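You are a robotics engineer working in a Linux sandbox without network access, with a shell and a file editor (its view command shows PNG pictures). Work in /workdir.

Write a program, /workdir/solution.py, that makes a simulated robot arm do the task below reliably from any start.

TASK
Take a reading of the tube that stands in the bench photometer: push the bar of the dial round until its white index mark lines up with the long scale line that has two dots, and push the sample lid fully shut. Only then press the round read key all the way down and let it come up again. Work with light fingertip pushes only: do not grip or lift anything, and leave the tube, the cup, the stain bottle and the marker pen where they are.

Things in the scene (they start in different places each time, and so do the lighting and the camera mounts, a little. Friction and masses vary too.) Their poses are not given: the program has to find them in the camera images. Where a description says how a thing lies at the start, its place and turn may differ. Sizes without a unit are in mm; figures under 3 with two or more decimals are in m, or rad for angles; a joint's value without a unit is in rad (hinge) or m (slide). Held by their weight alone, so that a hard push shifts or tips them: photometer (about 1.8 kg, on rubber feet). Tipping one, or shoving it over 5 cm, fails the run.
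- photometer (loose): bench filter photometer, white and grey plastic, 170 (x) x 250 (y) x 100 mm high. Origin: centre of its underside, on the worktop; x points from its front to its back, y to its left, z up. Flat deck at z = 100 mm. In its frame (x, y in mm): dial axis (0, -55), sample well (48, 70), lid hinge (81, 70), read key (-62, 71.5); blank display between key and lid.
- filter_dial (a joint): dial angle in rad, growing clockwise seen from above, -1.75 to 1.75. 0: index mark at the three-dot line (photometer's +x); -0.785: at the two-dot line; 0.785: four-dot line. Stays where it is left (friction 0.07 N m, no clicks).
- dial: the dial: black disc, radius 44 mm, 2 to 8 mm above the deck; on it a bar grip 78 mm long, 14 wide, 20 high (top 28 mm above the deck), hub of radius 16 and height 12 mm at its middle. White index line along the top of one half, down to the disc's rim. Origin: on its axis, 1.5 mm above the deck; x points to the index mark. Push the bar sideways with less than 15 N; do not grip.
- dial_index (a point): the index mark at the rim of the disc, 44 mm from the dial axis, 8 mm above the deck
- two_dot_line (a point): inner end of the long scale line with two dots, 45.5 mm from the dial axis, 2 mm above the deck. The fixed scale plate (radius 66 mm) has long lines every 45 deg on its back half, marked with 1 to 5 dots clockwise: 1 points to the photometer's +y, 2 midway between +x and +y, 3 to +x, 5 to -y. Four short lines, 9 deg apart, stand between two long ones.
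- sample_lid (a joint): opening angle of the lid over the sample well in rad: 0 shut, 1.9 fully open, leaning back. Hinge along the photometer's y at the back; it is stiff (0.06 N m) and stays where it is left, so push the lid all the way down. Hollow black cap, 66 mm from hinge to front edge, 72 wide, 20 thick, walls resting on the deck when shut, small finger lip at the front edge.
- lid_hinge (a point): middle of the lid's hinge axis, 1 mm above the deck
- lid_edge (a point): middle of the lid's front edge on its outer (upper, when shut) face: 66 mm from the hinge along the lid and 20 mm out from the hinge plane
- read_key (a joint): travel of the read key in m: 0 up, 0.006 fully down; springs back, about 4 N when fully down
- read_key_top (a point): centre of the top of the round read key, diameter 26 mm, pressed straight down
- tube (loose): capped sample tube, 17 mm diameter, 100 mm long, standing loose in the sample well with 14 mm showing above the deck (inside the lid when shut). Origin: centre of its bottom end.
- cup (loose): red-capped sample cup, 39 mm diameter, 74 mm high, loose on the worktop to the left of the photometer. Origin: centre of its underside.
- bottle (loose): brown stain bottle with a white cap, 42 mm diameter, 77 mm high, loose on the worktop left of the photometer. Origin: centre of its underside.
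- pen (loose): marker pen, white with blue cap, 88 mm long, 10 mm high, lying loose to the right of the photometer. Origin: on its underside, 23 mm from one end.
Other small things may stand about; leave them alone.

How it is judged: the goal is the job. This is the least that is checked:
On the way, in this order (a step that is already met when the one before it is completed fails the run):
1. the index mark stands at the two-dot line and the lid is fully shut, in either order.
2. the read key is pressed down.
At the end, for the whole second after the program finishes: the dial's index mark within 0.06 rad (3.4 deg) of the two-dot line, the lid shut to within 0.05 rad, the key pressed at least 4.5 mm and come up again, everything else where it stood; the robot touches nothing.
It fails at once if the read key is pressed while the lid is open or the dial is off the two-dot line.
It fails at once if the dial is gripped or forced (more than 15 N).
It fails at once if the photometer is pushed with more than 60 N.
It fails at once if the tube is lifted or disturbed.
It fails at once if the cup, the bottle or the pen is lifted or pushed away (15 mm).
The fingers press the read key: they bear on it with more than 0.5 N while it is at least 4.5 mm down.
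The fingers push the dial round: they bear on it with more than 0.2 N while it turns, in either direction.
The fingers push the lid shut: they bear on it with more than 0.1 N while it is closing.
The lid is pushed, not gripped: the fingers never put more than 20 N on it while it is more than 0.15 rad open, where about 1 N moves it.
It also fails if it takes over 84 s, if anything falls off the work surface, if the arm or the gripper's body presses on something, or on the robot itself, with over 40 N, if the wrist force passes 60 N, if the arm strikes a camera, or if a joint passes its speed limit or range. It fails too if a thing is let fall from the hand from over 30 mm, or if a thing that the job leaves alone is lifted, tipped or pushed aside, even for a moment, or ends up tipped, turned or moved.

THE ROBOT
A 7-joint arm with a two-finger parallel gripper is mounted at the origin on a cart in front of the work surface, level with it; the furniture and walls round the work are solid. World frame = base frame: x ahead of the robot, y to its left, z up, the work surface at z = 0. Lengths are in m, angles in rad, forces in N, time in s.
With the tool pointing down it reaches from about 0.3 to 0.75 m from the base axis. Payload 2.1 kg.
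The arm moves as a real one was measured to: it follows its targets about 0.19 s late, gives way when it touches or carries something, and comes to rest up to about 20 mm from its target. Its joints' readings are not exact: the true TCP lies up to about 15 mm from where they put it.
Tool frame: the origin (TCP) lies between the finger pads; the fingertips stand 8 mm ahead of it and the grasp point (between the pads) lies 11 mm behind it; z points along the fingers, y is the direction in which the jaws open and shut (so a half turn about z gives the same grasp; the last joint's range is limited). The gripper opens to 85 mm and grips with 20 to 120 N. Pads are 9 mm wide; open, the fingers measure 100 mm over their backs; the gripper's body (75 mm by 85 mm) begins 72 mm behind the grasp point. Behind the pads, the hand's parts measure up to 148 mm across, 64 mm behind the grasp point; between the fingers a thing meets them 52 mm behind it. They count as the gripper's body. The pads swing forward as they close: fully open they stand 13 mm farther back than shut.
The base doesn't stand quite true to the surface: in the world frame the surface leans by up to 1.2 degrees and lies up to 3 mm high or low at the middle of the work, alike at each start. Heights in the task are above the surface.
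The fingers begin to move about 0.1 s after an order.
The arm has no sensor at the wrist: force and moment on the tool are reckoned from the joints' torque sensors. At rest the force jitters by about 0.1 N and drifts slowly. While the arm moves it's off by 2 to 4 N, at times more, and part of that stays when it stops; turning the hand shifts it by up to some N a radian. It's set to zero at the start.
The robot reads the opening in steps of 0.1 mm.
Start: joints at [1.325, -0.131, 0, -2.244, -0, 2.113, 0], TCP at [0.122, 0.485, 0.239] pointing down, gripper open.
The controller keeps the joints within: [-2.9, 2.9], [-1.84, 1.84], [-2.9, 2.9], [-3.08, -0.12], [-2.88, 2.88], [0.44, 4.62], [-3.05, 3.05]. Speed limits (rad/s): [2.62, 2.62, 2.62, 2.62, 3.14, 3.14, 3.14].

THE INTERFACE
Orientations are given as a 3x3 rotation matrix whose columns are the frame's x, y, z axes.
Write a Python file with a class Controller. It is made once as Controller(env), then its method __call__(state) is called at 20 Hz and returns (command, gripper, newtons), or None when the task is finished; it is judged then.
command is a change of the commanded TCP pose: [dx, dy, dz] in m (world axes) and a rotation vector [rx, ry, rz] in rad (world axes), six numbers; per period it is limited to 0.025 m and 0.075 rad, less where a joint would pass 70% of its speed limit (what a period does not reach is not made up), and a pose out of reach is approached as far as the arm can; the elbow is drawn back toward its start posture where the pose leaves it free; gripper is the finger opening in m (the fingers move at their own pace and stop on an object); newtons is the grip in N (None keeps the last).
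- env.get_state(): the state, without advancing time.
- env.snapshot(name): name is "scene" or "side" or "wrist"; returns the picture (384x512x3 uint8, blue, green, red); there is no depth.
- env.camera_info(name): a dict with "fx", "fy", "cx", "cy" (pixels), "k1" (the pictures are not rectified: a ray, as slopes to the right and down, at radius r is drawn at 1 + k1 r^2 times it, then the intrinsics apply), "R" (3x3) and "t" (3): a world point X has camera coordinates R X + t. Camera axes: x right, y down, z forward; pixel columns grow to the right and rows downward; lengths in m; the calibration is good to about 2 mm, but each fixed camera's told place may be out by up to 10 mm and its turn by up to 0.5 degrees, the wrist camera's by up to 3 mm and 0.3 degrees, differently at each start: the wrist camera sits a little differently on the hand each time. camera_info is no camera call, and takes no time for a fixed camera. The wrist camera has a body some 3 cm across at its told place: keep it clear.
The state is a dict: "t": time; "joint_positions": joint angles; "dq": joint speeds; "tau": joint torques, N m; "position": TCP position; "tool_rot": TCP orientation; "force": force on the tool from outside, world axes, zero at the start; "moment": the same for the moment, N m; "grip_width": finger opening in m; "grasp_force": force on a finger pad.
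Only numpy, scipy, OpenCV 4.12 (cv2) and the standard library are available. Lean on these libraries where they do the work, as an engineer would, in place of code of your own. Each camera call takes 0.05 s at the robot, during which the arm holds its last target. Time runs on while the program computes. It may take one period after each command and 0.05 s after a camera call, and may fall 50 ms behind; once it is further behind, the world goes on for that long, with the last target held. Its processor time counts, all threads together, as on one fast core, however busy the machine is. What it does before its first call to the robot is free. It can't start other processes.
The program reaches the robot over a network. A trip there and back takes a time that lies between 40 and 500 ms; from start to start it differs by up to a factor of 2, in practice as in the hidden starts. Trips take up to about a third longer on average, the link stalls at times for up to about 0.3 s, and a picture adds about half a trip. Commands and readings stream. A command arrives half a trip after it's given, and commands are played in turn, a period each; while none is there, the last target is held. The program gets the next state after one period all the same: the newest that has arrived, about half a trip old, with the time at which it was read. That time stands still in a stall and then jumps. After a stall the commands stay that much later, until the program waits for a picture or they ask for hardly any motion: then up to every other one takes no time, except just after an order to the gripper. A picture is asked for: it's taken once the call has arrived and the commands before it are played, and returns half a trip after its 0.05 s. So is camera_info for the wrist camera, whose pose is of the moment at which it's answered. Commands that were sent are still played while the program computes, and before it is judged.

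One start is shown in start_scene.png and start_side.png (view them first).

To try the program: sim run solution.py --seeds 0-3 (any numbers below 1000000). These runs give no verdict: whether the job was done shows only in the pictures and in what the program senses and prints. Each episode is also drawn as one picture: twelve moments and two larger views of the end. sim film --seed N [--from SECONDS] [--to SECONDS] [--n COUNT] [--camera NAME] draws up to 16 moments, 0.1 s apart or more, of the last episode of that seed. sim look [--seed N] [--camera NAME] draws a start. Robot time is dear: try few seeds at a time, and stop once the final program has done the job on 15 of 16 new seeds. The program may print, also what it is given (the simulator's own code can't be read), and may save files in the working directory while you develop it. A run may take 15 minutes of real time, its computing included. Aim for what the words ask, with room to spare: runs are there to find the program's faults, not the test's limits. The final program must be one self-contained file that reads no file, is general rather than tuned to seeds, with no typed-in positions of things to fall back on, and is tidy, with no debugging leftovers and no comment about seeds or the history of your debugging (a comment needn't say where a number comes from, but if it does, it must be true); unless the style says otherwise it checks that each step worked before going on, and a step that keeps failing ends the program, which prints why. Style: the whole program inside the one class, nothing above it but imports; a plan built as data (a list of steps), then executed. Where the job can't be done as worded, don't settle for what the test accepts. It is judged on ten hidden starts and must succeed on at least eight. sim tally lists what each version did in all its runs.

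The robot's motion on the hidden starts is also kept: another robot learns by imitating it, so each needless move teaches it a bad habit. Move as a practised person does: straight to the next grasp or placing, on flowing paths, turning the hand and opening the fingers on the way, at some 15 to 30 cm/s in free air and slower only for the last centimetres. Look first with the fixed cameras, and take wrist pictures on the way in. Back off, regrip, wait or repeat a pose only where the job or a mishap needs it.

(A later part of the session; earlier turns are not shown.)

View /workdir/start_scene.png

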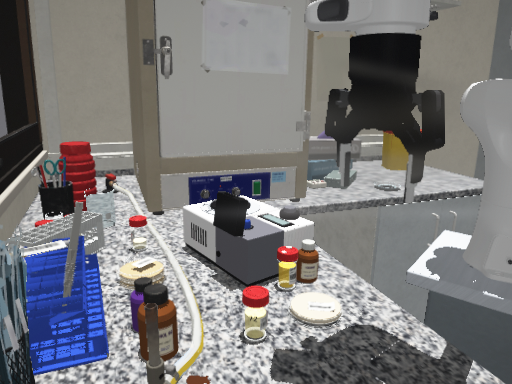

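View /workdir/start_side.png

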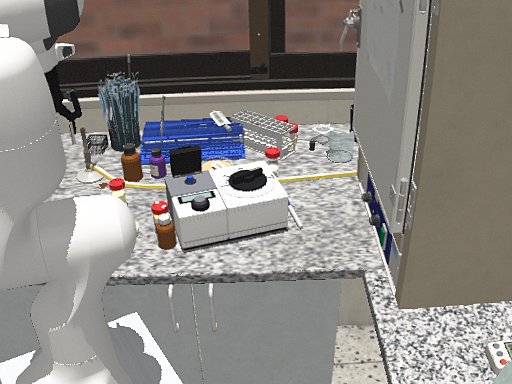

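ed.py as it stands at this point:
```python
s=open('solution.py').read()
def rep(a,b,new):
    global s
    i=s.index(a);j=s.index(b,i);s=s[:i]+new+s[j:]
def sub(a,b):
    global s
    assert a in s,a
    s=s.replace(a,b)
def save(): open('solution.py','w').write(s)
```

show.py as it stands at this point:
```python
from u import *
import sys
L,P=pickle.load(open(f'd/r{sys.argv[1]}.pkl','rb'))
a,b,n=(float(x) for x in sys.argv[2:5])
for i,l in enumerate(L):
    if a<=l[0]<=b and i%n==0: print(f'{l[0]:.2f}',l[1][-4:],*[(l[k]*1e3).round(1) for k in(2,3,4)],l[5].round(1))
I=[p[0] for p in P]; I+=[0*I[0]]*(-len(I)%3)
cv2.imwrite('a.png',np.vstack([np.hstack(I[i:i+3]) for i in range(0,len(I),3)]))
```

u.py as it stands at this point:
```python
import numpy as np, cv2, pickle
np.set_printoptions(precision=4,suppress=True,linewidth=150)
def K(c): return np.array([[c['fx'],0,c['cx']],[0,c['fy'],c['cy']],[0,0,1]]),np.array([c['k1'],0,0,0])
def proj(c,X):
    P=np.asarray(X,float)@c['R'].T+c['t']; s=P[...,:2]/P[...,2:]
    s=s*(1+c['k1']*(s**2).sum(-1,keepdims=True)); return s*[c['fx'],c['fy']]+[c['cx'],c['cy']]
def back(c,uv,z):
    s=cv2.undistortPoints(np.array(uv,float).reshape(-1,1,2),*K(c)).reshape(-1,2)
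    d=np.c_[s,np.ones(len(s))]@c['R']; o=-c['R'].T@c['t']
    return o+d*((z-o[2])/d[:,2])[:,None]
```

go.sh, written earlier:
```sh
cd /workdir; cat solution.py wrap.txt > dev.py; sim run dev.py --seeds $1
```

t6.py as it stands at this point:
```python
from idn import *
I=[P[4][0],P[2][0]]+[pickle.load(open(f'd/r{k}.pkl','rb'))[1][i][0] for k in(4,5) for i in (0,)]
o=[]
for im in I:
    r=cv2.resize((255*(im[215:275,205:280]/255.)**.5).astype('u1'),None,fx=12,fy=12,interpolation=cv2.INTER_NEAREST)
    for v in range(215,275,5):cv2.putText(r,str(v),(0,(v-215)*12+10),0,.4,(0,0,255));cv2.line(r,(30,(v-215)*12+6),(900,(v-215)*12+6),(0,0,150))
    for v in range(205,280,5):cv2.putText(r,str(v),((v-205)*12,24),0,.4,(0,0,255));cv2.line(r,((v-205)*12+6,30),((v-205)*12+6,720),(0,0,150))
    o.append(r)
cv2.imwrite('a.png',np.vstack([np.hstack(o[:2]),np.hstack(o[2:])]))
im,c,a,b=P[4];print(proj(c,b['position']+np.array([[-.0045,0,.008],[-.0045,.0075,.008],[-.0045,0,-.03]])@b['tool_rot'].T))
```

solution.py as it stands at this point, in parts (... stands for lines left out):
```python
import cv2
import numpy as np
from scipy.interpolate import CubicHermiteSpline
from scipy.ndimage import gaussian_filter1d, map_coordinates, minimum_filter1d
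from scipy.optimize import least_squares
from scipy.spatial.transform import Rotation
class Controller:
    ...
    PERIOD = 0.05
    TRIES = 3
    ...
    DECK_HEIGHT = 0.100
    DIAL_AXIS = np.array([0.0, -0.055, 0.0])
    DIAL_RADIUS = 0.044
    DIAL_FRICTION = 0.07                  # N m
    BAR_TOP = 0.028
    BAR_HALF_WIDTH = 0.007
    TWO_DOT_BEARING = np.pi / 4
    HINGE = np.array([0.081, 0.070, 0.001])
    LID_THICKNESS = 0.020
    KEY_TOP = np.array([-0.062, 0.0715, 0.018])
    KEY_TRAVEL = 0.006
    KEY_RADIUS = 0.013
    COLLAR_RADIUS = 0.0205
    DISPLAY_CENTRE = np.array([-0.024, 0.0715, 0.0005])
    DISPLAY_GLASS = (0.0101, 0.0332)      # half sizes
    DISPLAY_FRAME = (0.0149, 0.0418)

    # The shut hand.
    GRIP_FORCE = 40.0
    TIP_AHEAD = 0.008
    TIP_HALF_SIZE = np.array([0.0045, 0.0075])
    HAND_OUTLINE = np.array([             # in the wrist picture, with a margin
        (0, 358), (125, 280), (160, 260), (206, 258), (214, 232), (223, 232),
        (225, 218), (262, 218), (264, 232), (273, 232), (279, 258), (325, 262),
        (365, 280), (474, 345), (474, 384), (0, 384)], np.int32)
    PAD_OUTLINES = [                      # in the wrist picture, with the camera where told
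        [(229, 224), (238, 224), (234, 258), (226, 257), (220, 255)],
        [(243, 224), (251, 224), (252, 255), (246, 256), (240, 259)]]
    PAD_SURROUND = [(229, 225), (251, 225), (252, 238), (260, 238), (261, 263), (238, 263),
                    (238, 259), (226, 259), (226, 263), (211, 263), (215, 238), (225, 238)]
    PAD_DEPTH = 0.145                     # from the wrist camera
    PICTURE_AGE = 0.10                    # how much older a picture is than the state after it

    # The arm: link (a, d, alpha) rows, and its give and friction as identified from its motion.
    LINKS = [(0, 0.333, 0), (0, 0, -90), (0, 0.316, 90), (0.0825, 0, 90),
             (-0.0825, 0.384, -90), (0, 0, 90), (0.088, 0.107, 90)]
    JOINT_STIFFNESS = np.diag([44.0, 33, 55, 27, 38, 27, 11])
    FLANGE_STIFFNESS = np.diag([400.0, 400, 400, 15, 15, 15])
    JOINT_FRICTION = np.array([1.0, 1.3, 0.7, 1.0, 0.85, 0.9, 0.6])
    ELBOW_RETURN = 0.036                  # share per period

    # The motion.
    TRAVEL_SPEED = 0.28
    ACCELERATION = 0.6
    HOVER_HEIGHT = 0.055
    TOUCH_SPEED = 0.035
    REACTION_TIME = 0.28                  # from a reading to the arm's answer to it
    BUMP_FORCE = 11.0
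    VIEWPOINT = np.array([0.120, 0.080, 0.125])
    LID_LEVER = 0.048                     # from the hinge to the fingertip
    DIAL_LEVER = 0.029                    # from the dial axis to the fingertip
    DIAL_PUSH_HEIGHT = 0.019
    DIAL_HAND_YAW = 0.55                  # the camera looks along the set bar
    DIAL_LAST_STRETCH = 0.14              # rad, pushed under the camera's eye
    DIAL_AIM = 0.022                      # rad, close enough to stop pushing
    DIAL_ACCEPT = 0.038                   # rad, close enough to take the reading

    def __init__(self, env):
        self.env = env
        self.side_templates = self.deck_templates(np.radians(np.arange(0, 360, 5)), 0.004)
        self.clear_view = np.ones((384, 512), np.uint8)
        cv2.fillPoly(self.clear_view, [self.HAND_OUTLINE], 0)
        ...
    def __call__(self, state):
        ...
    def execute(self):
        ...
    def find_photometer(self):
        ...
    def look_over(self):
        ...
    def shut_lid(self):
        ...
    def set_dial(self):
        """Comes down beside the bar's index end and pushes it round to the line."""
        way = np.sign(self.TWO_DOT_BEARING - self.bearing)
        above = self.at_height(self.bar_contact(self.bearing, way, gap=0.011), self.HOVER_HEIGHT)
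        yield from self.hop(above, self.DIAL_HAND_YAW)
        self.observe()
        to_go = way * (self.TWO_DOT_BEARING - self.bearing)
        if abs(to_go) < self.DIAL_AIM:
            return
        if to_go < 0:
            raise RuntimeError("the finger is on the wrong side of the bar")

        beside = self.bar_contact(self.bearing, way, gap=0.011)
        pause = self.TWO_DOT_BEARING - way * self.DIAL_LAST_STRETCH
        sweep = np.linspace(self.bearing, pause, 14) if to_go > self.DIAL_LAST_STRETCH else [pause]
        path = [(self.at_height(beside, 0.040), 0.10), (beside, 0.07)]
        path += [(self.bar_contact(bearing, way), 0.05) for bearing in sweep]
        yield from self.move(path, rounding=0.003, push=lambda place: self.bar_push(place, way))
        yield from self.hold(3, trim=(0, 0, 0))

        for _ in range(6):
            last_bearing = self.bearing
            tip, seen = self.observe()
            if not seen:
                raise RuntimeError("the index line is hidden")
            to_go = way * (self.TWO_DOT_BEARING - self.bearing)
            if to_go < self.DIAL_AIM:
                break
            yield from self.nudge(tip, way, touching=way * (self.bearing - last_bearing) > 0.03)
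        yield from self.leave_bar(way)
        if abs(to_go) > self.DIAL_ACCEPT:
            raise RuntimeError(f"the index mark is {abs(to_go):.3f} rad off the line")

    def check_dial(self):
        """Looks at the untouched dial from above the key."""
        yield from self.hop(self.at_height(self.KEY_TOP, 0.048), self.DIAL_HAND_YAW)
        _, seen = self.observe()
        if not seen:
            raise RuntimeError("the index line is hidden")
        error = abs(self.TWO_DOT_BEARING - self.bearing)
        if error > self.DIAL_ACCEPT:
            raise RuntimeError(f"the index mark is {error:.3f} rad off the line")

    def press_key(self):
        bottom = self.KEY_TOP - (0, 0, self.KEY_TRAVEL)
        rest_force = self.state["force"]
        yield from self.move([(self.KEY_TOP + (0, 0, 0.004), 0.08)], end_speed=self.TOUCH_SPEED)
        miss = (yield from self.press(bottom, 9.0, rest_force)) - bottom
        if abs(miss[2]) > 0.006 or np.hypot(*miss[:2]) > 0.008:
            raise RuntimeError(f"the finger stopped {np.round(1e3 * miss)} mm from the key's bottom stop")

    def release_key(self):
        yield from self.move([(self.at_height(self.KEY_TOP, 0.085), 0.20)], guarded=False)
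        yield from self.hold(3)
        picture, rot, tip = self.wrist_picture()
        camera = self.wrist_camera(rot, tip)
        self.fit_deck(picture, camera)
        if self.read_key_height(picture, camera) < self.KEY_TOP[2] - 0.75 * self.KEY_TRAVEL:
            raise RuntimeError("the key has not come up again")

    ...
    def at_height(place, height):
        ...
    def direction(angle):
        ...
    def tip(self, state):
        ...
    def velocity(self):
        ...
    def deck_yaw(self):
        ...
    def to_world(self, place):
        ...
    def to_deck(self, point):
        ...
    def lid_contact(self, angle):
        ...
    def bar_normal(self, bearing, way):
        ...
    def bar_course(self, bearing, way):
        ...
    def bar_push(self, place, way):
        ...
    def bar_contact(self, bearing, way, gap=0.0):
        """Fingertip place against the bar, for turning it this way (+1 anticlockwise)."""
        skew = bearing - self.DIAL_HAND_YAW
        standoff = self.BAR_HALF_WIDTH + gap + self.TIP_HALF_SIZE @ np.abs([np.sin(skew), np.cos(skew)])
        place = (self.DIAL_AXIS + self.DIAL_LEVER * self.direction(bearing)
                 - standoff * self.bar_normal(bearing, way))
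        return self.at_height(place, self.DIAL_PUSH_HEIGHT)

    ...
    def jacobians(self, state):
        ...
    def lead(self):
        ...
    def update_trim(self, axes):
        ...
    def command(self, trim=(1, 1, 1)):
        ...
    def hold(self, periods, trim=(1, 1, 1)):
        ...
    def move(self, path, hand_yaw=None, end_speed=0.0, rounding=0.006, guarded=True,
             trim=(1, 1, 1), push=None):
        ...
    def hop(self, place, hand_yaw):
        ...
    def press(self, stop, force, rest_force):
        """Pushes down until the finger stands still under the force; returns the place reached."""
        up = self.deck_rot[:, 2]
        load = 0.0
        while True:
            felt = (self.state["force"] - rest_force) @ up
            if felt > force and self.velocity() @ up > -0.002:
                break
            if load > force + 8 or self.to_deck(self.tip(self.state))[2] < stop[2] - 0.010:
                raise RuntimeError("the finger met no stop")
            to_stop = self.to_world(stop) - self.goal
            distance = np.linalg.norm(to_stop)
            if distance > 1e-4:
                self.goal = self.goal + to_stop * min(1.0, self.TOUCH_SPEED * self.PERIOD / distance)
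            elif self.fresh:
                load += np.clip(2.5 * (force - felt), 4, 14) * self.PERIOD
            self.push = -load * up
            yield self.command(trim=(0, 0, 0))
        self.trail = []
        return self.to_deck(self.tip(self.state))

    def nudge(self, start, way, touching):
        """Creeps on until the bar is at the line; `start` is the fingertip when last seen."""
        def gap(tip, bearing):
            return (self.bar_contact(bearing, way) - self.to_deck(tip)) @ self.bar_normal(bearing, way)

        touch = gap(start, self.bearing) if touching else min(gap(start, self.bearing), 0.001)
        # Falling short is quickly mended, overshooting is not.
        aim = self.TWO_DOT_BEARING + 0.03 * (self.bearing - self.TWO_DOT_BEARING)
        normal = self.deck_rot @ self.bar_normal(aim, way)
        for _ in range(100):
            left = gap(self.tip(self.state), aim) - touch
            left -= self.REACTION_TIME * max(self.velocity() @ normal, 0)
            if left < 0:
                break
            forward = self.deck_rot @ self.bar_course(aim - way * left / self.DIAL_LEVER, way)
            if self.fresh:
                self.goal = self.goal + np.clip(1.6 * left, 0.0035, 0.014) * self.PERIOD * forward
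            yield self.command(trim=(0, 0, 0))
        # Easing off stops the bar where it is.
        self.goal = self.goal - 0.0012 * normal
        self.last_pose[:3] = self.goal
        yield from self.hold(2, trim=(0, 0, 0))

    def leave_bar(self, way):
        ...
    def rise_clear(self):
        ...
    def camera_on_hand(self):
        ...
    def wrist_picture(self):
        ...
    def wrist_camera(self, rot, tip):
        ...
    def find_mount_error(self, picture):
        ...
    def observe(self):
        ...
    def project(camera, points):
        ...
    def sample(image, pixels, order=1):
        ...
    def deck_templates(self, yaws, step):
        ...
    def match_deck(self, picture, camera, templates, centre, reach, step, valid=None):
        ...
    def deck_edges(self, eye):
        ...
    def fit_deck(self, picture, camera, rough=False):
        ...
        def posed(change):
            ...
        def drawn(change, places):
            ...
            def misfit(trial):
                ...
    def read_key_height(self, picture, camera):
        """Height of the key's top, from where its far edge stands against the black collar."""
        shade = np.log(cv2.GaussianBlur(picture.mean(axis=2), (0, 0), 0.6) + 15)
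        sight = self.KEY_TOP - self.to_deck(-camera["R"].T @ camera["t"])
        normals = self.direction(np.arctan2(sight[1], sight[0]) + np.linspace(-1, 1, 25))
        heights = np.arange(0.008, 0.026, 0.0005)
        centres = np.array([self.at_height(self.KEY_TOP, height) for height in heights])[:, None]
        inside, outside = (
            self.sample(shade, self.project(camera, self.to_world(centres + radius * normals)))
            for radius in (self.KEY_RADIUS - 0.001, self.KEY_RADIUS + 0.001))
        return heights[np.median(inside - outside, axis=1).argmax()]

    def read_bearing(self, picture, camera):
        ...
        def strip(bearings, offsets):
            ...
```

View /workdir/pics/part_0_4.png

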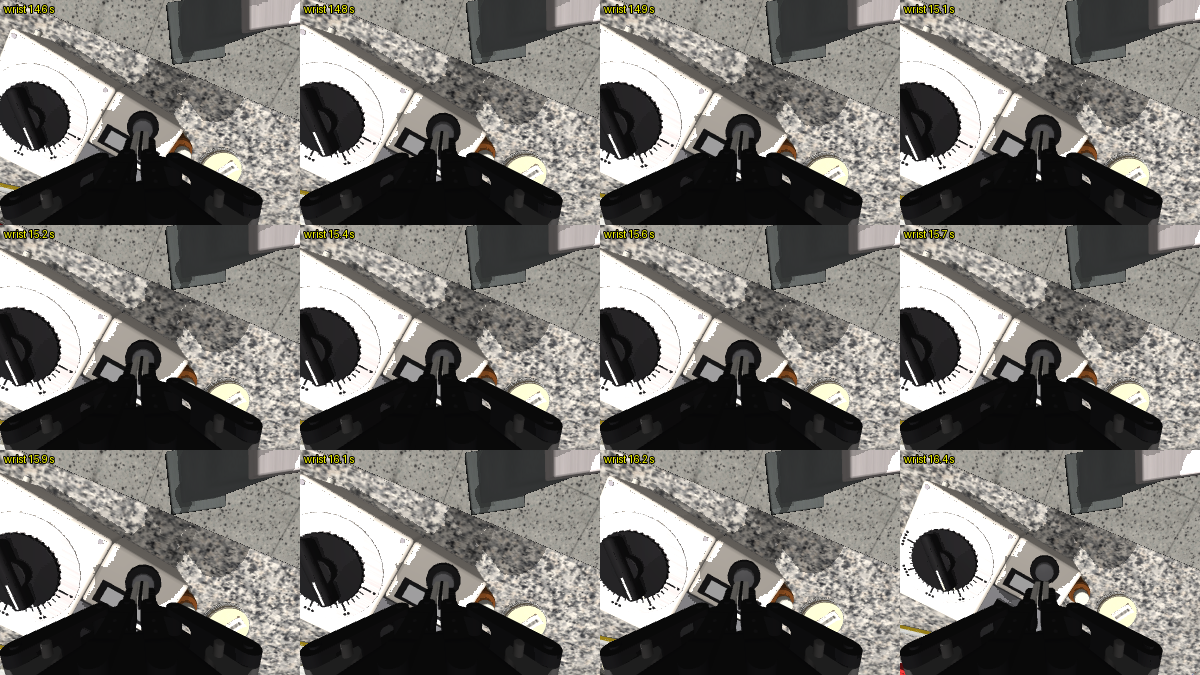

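```bash
cd /workdir; python3 - <<'E'
from ed import *
sub("0.0715, 0.018])","0.0715, 0.0205])")
sub("    KEY_RADIUS = 0.013\n","    KEY_RADIUS = 0.013\n    KEY_RIM_HEIGHT = 0.0173\n")
sub("< self.KEY_TOP[2] - 0.75 * self.KEY_TRAVEL","< self.KEY_RIM_HEIGHT - self.KEY_TRAVEL / 2")
sub("Height of the key's top, from","Height of the key's rim, from")
sub("self.KEY_TOP + (0, 0, 0.004), 0.08)","self.KEY_TOP + (0, 0, 0.008), 0.08)")
sub("self.at_height(self.KEY_TOP, 0.048)","self.at_height(self.KEY_TOP, 0.050)")
sub("(force - felt), 4, 14)","(force - felt), 6, 14)")
sub('''        standoff = self.BAR_HALF_WIDTH + gap + self.TIP_HALF_SIZE @ np.abs([np.sin(skew), np.cos(skew)])''','''        standoff = self.BAR_HALF_WIDTH + gap + np.hypot(*self.TIP_HALF_SIZE * (np.sin(skew), np.cos(skew)))''')
sub("gap=0.011","gap=self.DIAL_GAP")
sub("    DIAL_PUSH_HEIGHT","    DIAL_GAP = 0.012                      # between finger and bar on the way down\n    DIAL_PUSH_HEIGHT")
sub('''        # Falling short is quickly mended, overshooting is not.
        aim = self.TWO_DOT_BEARING + 0.03 * (self.bearing - self.TWO_DOT_BEARING)
''','''        aim = self.TWO_DOT_BEARING
''')
sub("REACTION_TIME = 0.28","REACTION_TIME = 0.21")
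sub("PICTURE_AGE = 0.10","PICTURE_AGE = 0.09")
sub("self.hold(3, trim=(0, 0, 0))","self.hold(4, trim=(0, 0, 0))")
sub("DIAL_AIM = 0.022","DIAL_AIM = 0.025")
sub("DIAL_ACCEPT = 0.038","DIAL_ACCEPT = 0.040")
save()
E
bash go.sh 7-10 | grep -v "=="
```

```text
seed 7: ran (17.32 s, 0.47 s of it while the program computed)
  peaks (forces smoothed over 0.04 s; joint_speed as a share of its limit): {'wrist_N': 10.32, 'joint_speed': 0.37}
  printed:
      mount [-0.5  0.   0. ]
      2.57 deck [533.  298.1 109.5] [ 0.008 -0.035  1.146] tip [116.1 106.2 108.4] togo (1.103, -202.3)
      press [-0.4 -2.5 -2.9] F [ 0.7 -1.1  7.7]
      7.38 deck [530.4 294.3 107.3] [ 0.004 -0.023  1.147] tip [ 17.  -83.6  54.3] togo (1.1, 9.0)
      9.28 deck [530.4 294.7 107.2] [ 0.003 -0.022  1.148] tip [ 29.3 -53.7  16.8] togo (0.217, 0.2)
      11.12 deck [530.5 294.8 107.6] [ 0.    -0.021  1.148] tip [ 27.4 -48.   16.6] togo (-0.023, 0.6)
      13.17 deck [531.2 297.5 110.1] [ 0.004 -0.017  1.148] tip [-53.8  64.7  49.9] togo (-0.023, -135.9)
      press [-0.7  0.  -1.1] F [-1.5 -1.  10.3]
      key 0.0175
    Reading taken.
    log 11 end 15.7583
seed 8: ran (18.12 s, 0.4 s of it while the program computed)
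  peaks (forces smoothed over 0.04 s; joint_speed as a share of its limit): {'wrist_N': 8.78, 'joint_speed': 0.37}
  printed:
      mount [-1.  1.  0.]
      2.58 deck [478.  274.4 108.6] [ 0.018 -0.028  1.104] tip [ 99.5  85.3 109.2] togo (2.155, -137.5)
      press [-0.5 -1.2 -2.6] F [1.6 0.6 8. ]
      7.58 deck [478.3 269.5 107.7] [-0.004 -0.016  1.109] tip [-17.8 -83.8  51.9] togo None
      10.11 deck [477.2 271.3 106.9] [ 0.004 -0.012  1.108] tip [ 28.  -55.2  19.6] togo (0.218, 0.7)
      12.32 deck [477.3 271.4 107. ] [ 0.005 -0.009  1.108] tip [ 26.2 -49.3  19.8] togo (-0.035, 0.9)
      14.14 deck [476.9 273.4 109.6] [ 0.009 -0.016  1.108] tip [-54.1  66.   50.2] togo (-0.035, -136.4)
      press [-0.6 -0.1 -1.1] F [ 0.2 -0.2  8.8]
      key 0.018
    Reading taken.
    log 13 end 16.5417
seed 9: ran (17.77 s, 0.51 s of it while the program computed)
  peaks (forces smoothed over 0.04 s; joint_speed as a share of its limit): {'wrist_N': 8.51, 'joint_speed': 0.36}
  printed:
      mount [1.  0.5 0. ]
      2.42 deck [469.9 289.3 108.7] [ 0.004 -0.027  1.208] tip [112.1 112.6 111. ] togo (1.206, -211.4)
      press [-0.8 -1.3 -1.6] F [ 0.8 -1.2  6.7]
      7.62 deck [468.  283.7 106.5] [-0.004 -0.003  1.215] tip [ 15.3 -86.8  54.3] togo (1.2, 10.3)
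      9.65 deck [465.3 286.1 107.3] [-0.004 -0.004  1.211] tip [ 28.  -55.9  15.5] togo (0.22, 1.3)
      11.67 deck [465.3 286.3 107.5] [-0.003 -0.006  1.21 ] tip [ 26.6 -50.5  15.6] togo (0.0, 1.2)
      13.67 deck [463.5 287.7 110.5] [-0.   -0.02  1.21] tip [-54.6  65.7  50.8] togo (-0.003, -138.2)
      press [-0.7  0.  -0.8] F [-1.  -0.1  8.6]
      key 0.0175
    Reading taken.
    log 12 end 16.1167
seed 10: ran (17.47 s, 0.64 s of it while the program computed)
  peaks (forces smoothed over 0.04 s; joint_speed as a share of its limit): {'wrist_N': 9.29, 'joint_speed': 0.38}
  printed:
      mount [-1.5  1.   0. ]
      2.76 deck [500.6 283.8 106.4] [ 0.009 -0.032  0.78 ] tip [116.2 107.5 112. ] togo (1.123, -204.7)
      press [ 1.5 -0.7  0.4] F [-1.5 -0.1  7.2]
      7.80 deck [496.9 281.9 104.2] [ 0.004 -0.007  0.78 ] tip [ 19.  -86.8  55.1] togo (1.111, 11.1)
      9.81 deck [496.9 281.8 104.5] [ 0.004 -0.006  0.782] tip [ 31.7 -50.5  16.5] togo (0.18, -0.2)
      11.52 deck [496.8 282.1 104.4] [ 0.006 -0.006  0.782] tip [ 29.4 -45.5  16.9] togo (-0.021, 0.3)
      13.48 deck [496.1 284.7 108. ] [ 0.009 -0.017  0.781] tip [-58.7  70.9  49.7] togo (-0.021, -143.9)
      press [-0.7  0.1  1.3] F [-2.5 -0.2  9. ]
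      key 0.017
    Reading taken.
    log 10 end 15.775
seed 7 drawn, picture: /workdir/pics/film_14_7.png
seed 8 drawn, picture: /workdir/pics/film_14_8.png
seed 9 drawn, picture: /workdir/pics/film_14_9.png
seed 10 drawn, picture: /workdir/pics/film_14_10.png
4 run
```

```bash
cd /workdir; python3 show.py 13 7.3 13 2; python3 show.py 11 9.2 11.5 2
```

```text
7.37 dial [-14.7 -86.9  52.9] [-13.7 -70.6  53.1] [0.2 0.2 2.1] [-1.2 -0.7 -0.1]
7.69 dial [-15.9 -87.5  47.5] [-17. -88.  51.] [0.5 0.3 2.6] [1.1 0.3 1. ]
7.79 dial [-17.5 -88.1  38.9] [-16.2 -87.6  51.1] [0.7 0.4 3. ] [1.1 0.1 1.1]
7.88 dial [-17.7 -88.2  32.1] [-16.  -87.2  50.9] [0.8 0.4 2.9] [ 1.  -0.4  1.2]
7.98 dial [-17.6 -88.2  25.3] [-16.2 -87.2  49.2] [0.9 0.4 2.9] [ 1.2 -0.7  2.3]
8.09 dial [-16.4 -88.   20.2] [-16.3 -87.6  43.8] [0.9 0.4 2.9] [-0.2 -0.5  3. ]
8.18 dial [-12.7 -87.2  19.1] [-16.7 -87.6  37. ] [0.8 0.4 2.9] [-0.1 -1.5  1.7]
8.29 dial [ -8.  -86.4  19. ] [-17.1 -87.6  28.2] [0.8 0.4 3. ] [ 0.7 -0.8  0.3]
8.38 dial [ -3.2 -86.1  19. ] [-16.8 -87.7  22.4] [0.8 0.4 2.9] [ 1.  -1.3  0.2]
8.48 dial [  1.7 -86.   19. ] [-15.8 -86.3  17.5] [0.8 0.4 3.2] [ 0.6 -0.6  0.4]
8.58 dial [  6.5 -85.3  19. ] [-10.9 -85.3  17.3] [0.8 0.4 3.5] [-1.4 -1.1 -0.3]
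8.69 dial [ 11.2 -84.   19. ] [ -4.6 -84.6  18.3] [0.8 0.4 3.7] [-2.5 -2.6 -1.2]
8.79 dial [ 15.6 -82.   19. ] [ -1.7 -84.5  18. ] [0.8 0.4 3.9] [-3.  -1.5  0.6]
8.88 dial [ 19.7 -79.4  19. ] [  1.4 -83.7  18.2] [0.8 0.4 4. ] [-2. -2. -1.]
8.98 dial [ 23.4 -76.2  19. ] [  5.4 -82.5  18. ] [0.8 0.4 4.2] [-2.7 -3.8  0.1]
9.08 dial [ 26.5 -72.5  19. ] [  8.7 -81.2  18. ] [0.8 0.4 4.4] [-3.7 -4.8 -0.4]
9.19 dial [ 29.  -68.4  19. ] [ 12.1 -79.3  18. ] [0.8 0.4 4.5] [-4.2 -5.1 -0.3]
9.28 dial [ 30.8 -63.9  19. ] [ 14.8 -77.2  18. ] [0.9 0.4 4.7] [-3.5 -4.4 -0.4]
9.38 dial [ 31.9 -59.2  19. ] [ 17.3 -74.4  17.9] [0.9 0.4 4.9] [-3.3 -5.1  0.5]
9.48 dial [ 32.2 -54.3  19. ] [ 19.6 -71.5  17.9] [0.9 0.4 5.1] [-3.6 -3.8  0.6]
9.55 dial [ 32. -50.  19.] [ 21.2 -69.5  17.8] [0.9 0.4 5.3] [-2.5 -3.9 -0.9]
9.68 dial [ 31.9 -49.1  19. ] [ 24.8 -64.9  17.9] [0.9 0.4 5.4] [-1.8 -5.3 -0.2]
9.79 dial [ 31.9 -49.1  19. ] [ 27.2 -60.6  17.9] [0.9 0.4 5.4] [-1.6 -6.2  0.6]
9.88 dial [ 30.6 -50.3  20.4] [ 27.3 -58.4  19.4] [0.8 0.4 5.4] [ 0.  -5.6 -0.4]
10.22 dial [ 30.3 -49.7  20.4] [ 28.  -54.7  19.6] [0.8 0.4 5.4] [ 0.6 -4.1 -0.8]
10.30 dial [ 30.  -49.   20.4] [ 28.  -54.7  19.6] [0.8 0.4 5.4] [ 0.5 -4.1 -0.7]
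10.41 dial [ 29.8 -48.3  20.4] [ 28.  -54.7  19.6] [0.8 0.4 5.4] [ 0.6 -4.3 -0.7]
10.51 dial [ 29.5 -47.7  20.4] [ 28.  -54.6  19.6] [0.8 0.4 5.4] [ 0.6 -4.6 -0.7]
10.61 dial [ 29.2 -47.1  20.4] [ 27.9 -54.4  19.6] [0.8 0.4 5.4] [ 0.7 -4.8 -0.5]
10.72 dial [ 29.  -46.6  20.4] [ 27.9 -54.   19.6] [0.8 0.4 5.4] [ 0.7 -5.1 -0.5]
10.81 dial [ 28.8 -46.2  20.4] [ 27.8 -53.5  19.7] [0.8 0.4 5.4] [ 1.  -5.2 -0.6]
10.92 dial [ 28.6 -45.9  20.4] [ 27.6 -53.   19.7] [0.8 0.4 5.4] [ 0.9 -5.7 -0.8]
11.01 dial [ 28.5 -45.6  20.4] [ 27.5 -52.6  19.7] [0.8 0.4 5.4] [ 1.2 -5.5 -0.5]
11.02 dial [ 28.4 -45.4  20.4] [ 27.5 -52.5  19.7] [0.8 0.4 5.4] [ 1.4 -5.6 -0.4]
11.02 dial [ 28.4 -45.4  20.4] [ 27.5 -52.5  19.7] [0.8 0.4 5.4] [ 1.4 -5.6 -0.4]
11.31 dial [ 28.2 -45.1  20.4] [ 27.2 -51.4  19.7] [0.8 0.4 5.4] [ 1.6 -5.3 -1.1]
11.41 dial [ 28.1 -44.8  20.4] [ 27.1 -51.2  19.7] [0.8 0.4 5.4] [ 1.7 -5.4 -1.1]
11.52 dial [ 27.9 -44.5  20.4] [ 27.  -51.   19.7] [0.8 0.4 5.4] [ 1.5 -5.4 -1.3]
11.59 dial [ 27.7 -44.2  20.4] [ 27.  -50.9  19.7] [0.8 0.4 5.4] [ 1.4 -5.6 -1.3]
11.70 dial [ 27.5 -43.9  20.4] [ 26.9 -50.7  19.7] [0.8 0.4 5.4] [ 1.4 -5.7 -1.2]
11.80 dial [ 27.4 -43.6  20.4] [ 26.8 -50.4  19.7] [0.8 0.4 5.4] [ 1.3 -5.8 -1.2]
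11.91 dial [ 28.1 -44.3  20.4] [ 26.7 -50.1  19.7] [0.8 0.4 5.4] [ 1.2 -5.8 -1.2]
12.02 dial [ 28.1 -44.8  20.6] [ 26.4 -49.8  19.7] [0.8 0.4 5.5] [ 1.1 -5.9 -1.2]
12.43 dial [ 29.8 -48.8  21.9] [ 26.5 -48.7  19.8] [0.8 0.4 5.5] [ 0.9 -5.7 -0.8]
12.54 dial [ 32.1 -54.4  23.8] [ 26.5 -48.7  19.9] [0.8 0.4 5.5] [ 0.9 -5.3 -0.7]
12.64 dial [ 32.1 -54.4  26.7] [ 26.7 -48.8  20. ] [0.8 0.4 5.5] [ 0.6 -3.9 -0.9]
12.74 dial [ 32.1 -54.3  35.3] [ 27.9 -49.2  21.3] [0.8 0.4 5.5] [ 0.1 -2.1 -1.4]
12.82 dial [ 31.3 -53.2  46.6] [ 29.6 -50.3  23.7] [0.8 0.4 5.5] [ 0.6 -1.1 -0.9]
12.93 dial [ 28.6 -49.6  52.3] [ 31.3 -51.9  27.5] [0.8 0.4 5.5] [ 1.  -0.2 -1.8]
9.38 dial [ 31.2 -48.6  19. ] [ 29.3 -53.1  17. ] [0.5 0.3 6.3] [ 0.6 -2.8 -2.3]
9.48 dial [ 30.9 -47.9  19. ] [ 29.4 -53.1  17. ] [0.5 0.3 6.3] [ 0.6 -2.8 -2.1]
9.58 dial [ 30.6 -47.1  19. ] [ 29.3 -53.1  16.9] [0.5 0.3 6.3] [ 0.7 -2.9 -2.1]
9.68 dial [ 30.4 -46.4  19. ] [ 29.3 -53.   17. ] [0.5 0.3 6.3] [ 0.7 -3.1 -1.9]
9.78 dial [ 30.1 -45.8  19. ] [ 29.3 -52.8  17. ] [0.5 0.3 6.3] [ 0.7 -3.  -2.1]
9.88 dial [ 29.8 -45.2  19. ] [ 29.2 -52.4  17. ] [0.5 0.3 6.3] [ 0.6 -3.4 -1.8]
9.98 dial [ 29.6 -44.8  19. ] [ 29.1 -52.   17. ] [0.5 0.3 6.3] [ 0.9 -3.5 -1.8]
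10.08 dial [ 29.4 -44.4  19. ] [ 28.9 -51.4  17. ] [0.5 0.3 6.3] [ 1.2 -3.7 -1.6]
10.18 dial [ 29.3 -44.1  19. ] [ 28.8 -50.9  17. ] [0.5 0.3 6.3] [ 1.1 -3.4 -2.1]
10.28 dial [ 29.1 -43.8  19. ] [ 28.6 -50.5  17. ] [0.5 0.3 6.3] [ 1.4 -3.5 -2.2]
10.38 dial [ 28.9 -43.5  19. ] [ 28.5 -50.   17. ] [0.5 0.3 6.3] [ 1.2 -3.5 -2.1]
10.48 dial [ 28.8 -43.2  19. ] [ 28.3 -49.6  17. ] [0.5 0.3 6.3] [ 1.7 -3.3 -2.1]
10.58 dial [ 28.6 -42.9  19. ] [ 28.2 -49.3  17.1] [0.5 0.3 6.3] [ 1.7 -3.3 -2.2]
10.68 dial [ 28.4 -42.6  19. ] [ 28.  -49.   17.1] [0.5 0.3 6.3] [ 1.8 -3.6 -2. ]
10.78 dial [ 28.2 -42.3  19. ] [ 27.9 -48.7  17.1] [0.5 0.3 6.3] [ 1.5 -3.6 -2. ]
10.88 dial [ 29.1 -43.1  19. ] [ 27.8 -48.4  17.1] [0.5 0.3 6.3] [ 1.7 -3.5 -1.9]
11.18 dial [ 29.8 -45.2  18.9] [ 27.4 -47.8  16.6] [0.5 0.2 6.3] [ 2.  -3.7 -2.1]
11.28 dial [ 32.2 -50.9  20.1] [ 27.4 -47.9  16.6] [0.5 0.2 6.3] [ 1.9 -3.8 -2.2]
11.37 dial [ 33.2 -53.4  21.5] [ 27.5 -47.9  16.6] [0.5 0.2 6.3] [ 1.6 -2.7 -1.4]
11.37 dial [ 33.2 -53.4  27.3] [ 27.5 -47.9  16.6] [0.5 0.2 6.3] [ 1.6 -2.7 -1.4]
11.37 dial [ 33.  -53.2  39. ] [ 27.5 -47.9  16.6] [0.5 0.2 6.3] [ 1.6 -2.7 -1.4]
```

```bash
cd /workdir; python3 - <<'E'
from ed import *
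sub('''        aim = self.TWO_DOT_BEARING
''','''        # Falling short is quickly mended, overshooting is not.
        aim = self.TWO_DOT_BEARING + 0.06 * (self.bearing - self.TWO_DOT_BEARING)
''')
sub("REACTION_TIME = 0.21","REACTION_TIME = 0.24")
sub("self.goal - 0.0012 * normal","self.goal - 0.002 * normal")
sub("GRIP_FORCE = 40.0","GRIP_FORCE = 20.0")
save()
E
cat > t8.py <<'E'
from u import *
import sys
img=np.full((800,1700,3),255,'u1');o=[]
for j,k in enumerate(sys.argv[1:]):
    L,P=pickle.load(open(f'd/r{k}.pkl','rb'))
    t=np.array([l[0] for l in L]);x=np.array([l[6] for l in L]);t,i=np.unique(t,return_index=True);x=x[i];v=np.linalg.norm(np.diff(x,axis=0),axis=1)/np.diff(t)
    cv2.polylines(img,[np.c_[t[1:]*100,200*j+190-v*550].astype('i4')],0,(200,0,0));cv2.line(img,(0,200*j+190),(1700,200*j+190),0)
    im,c,tip,b,a,R,p,be=P[3];r=cv2.resize((255*(im/255.)**.5).astype('u1'),None,fx=3,fy=3,interpolation=cv2.INTER_CUBIC)
    for th,col in((0,(0,0,255)),(.1,(0,255,0))):
        f=lambda s,y,h:np.array([.081-s*np.cos(th)+h*np.sin(th),y,.001+s*np.sin(th)+h*np.cos(th)])
        for u in proj(c,np.array([f(.066,y,0) for y in np.linspace(.034,.106,15)]+[f(s,.034,0) for s in np.linspace(.02,.066,10)])@R.T+p): cv2.circle(r,tuple(((u+.5)*3-.5).round().astype(int)),1,col,-1)
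    o.append(r[700:1050,900:1325])
for s in range(17):cv2.putText(img,str(s),(s*100,799),0,.4,0)
cv2.imwrite('a.png',np.vstack([img,np.hstack(o)]))
E
python3 t8.py 10 11 12 13
```

View /workdir/a.png

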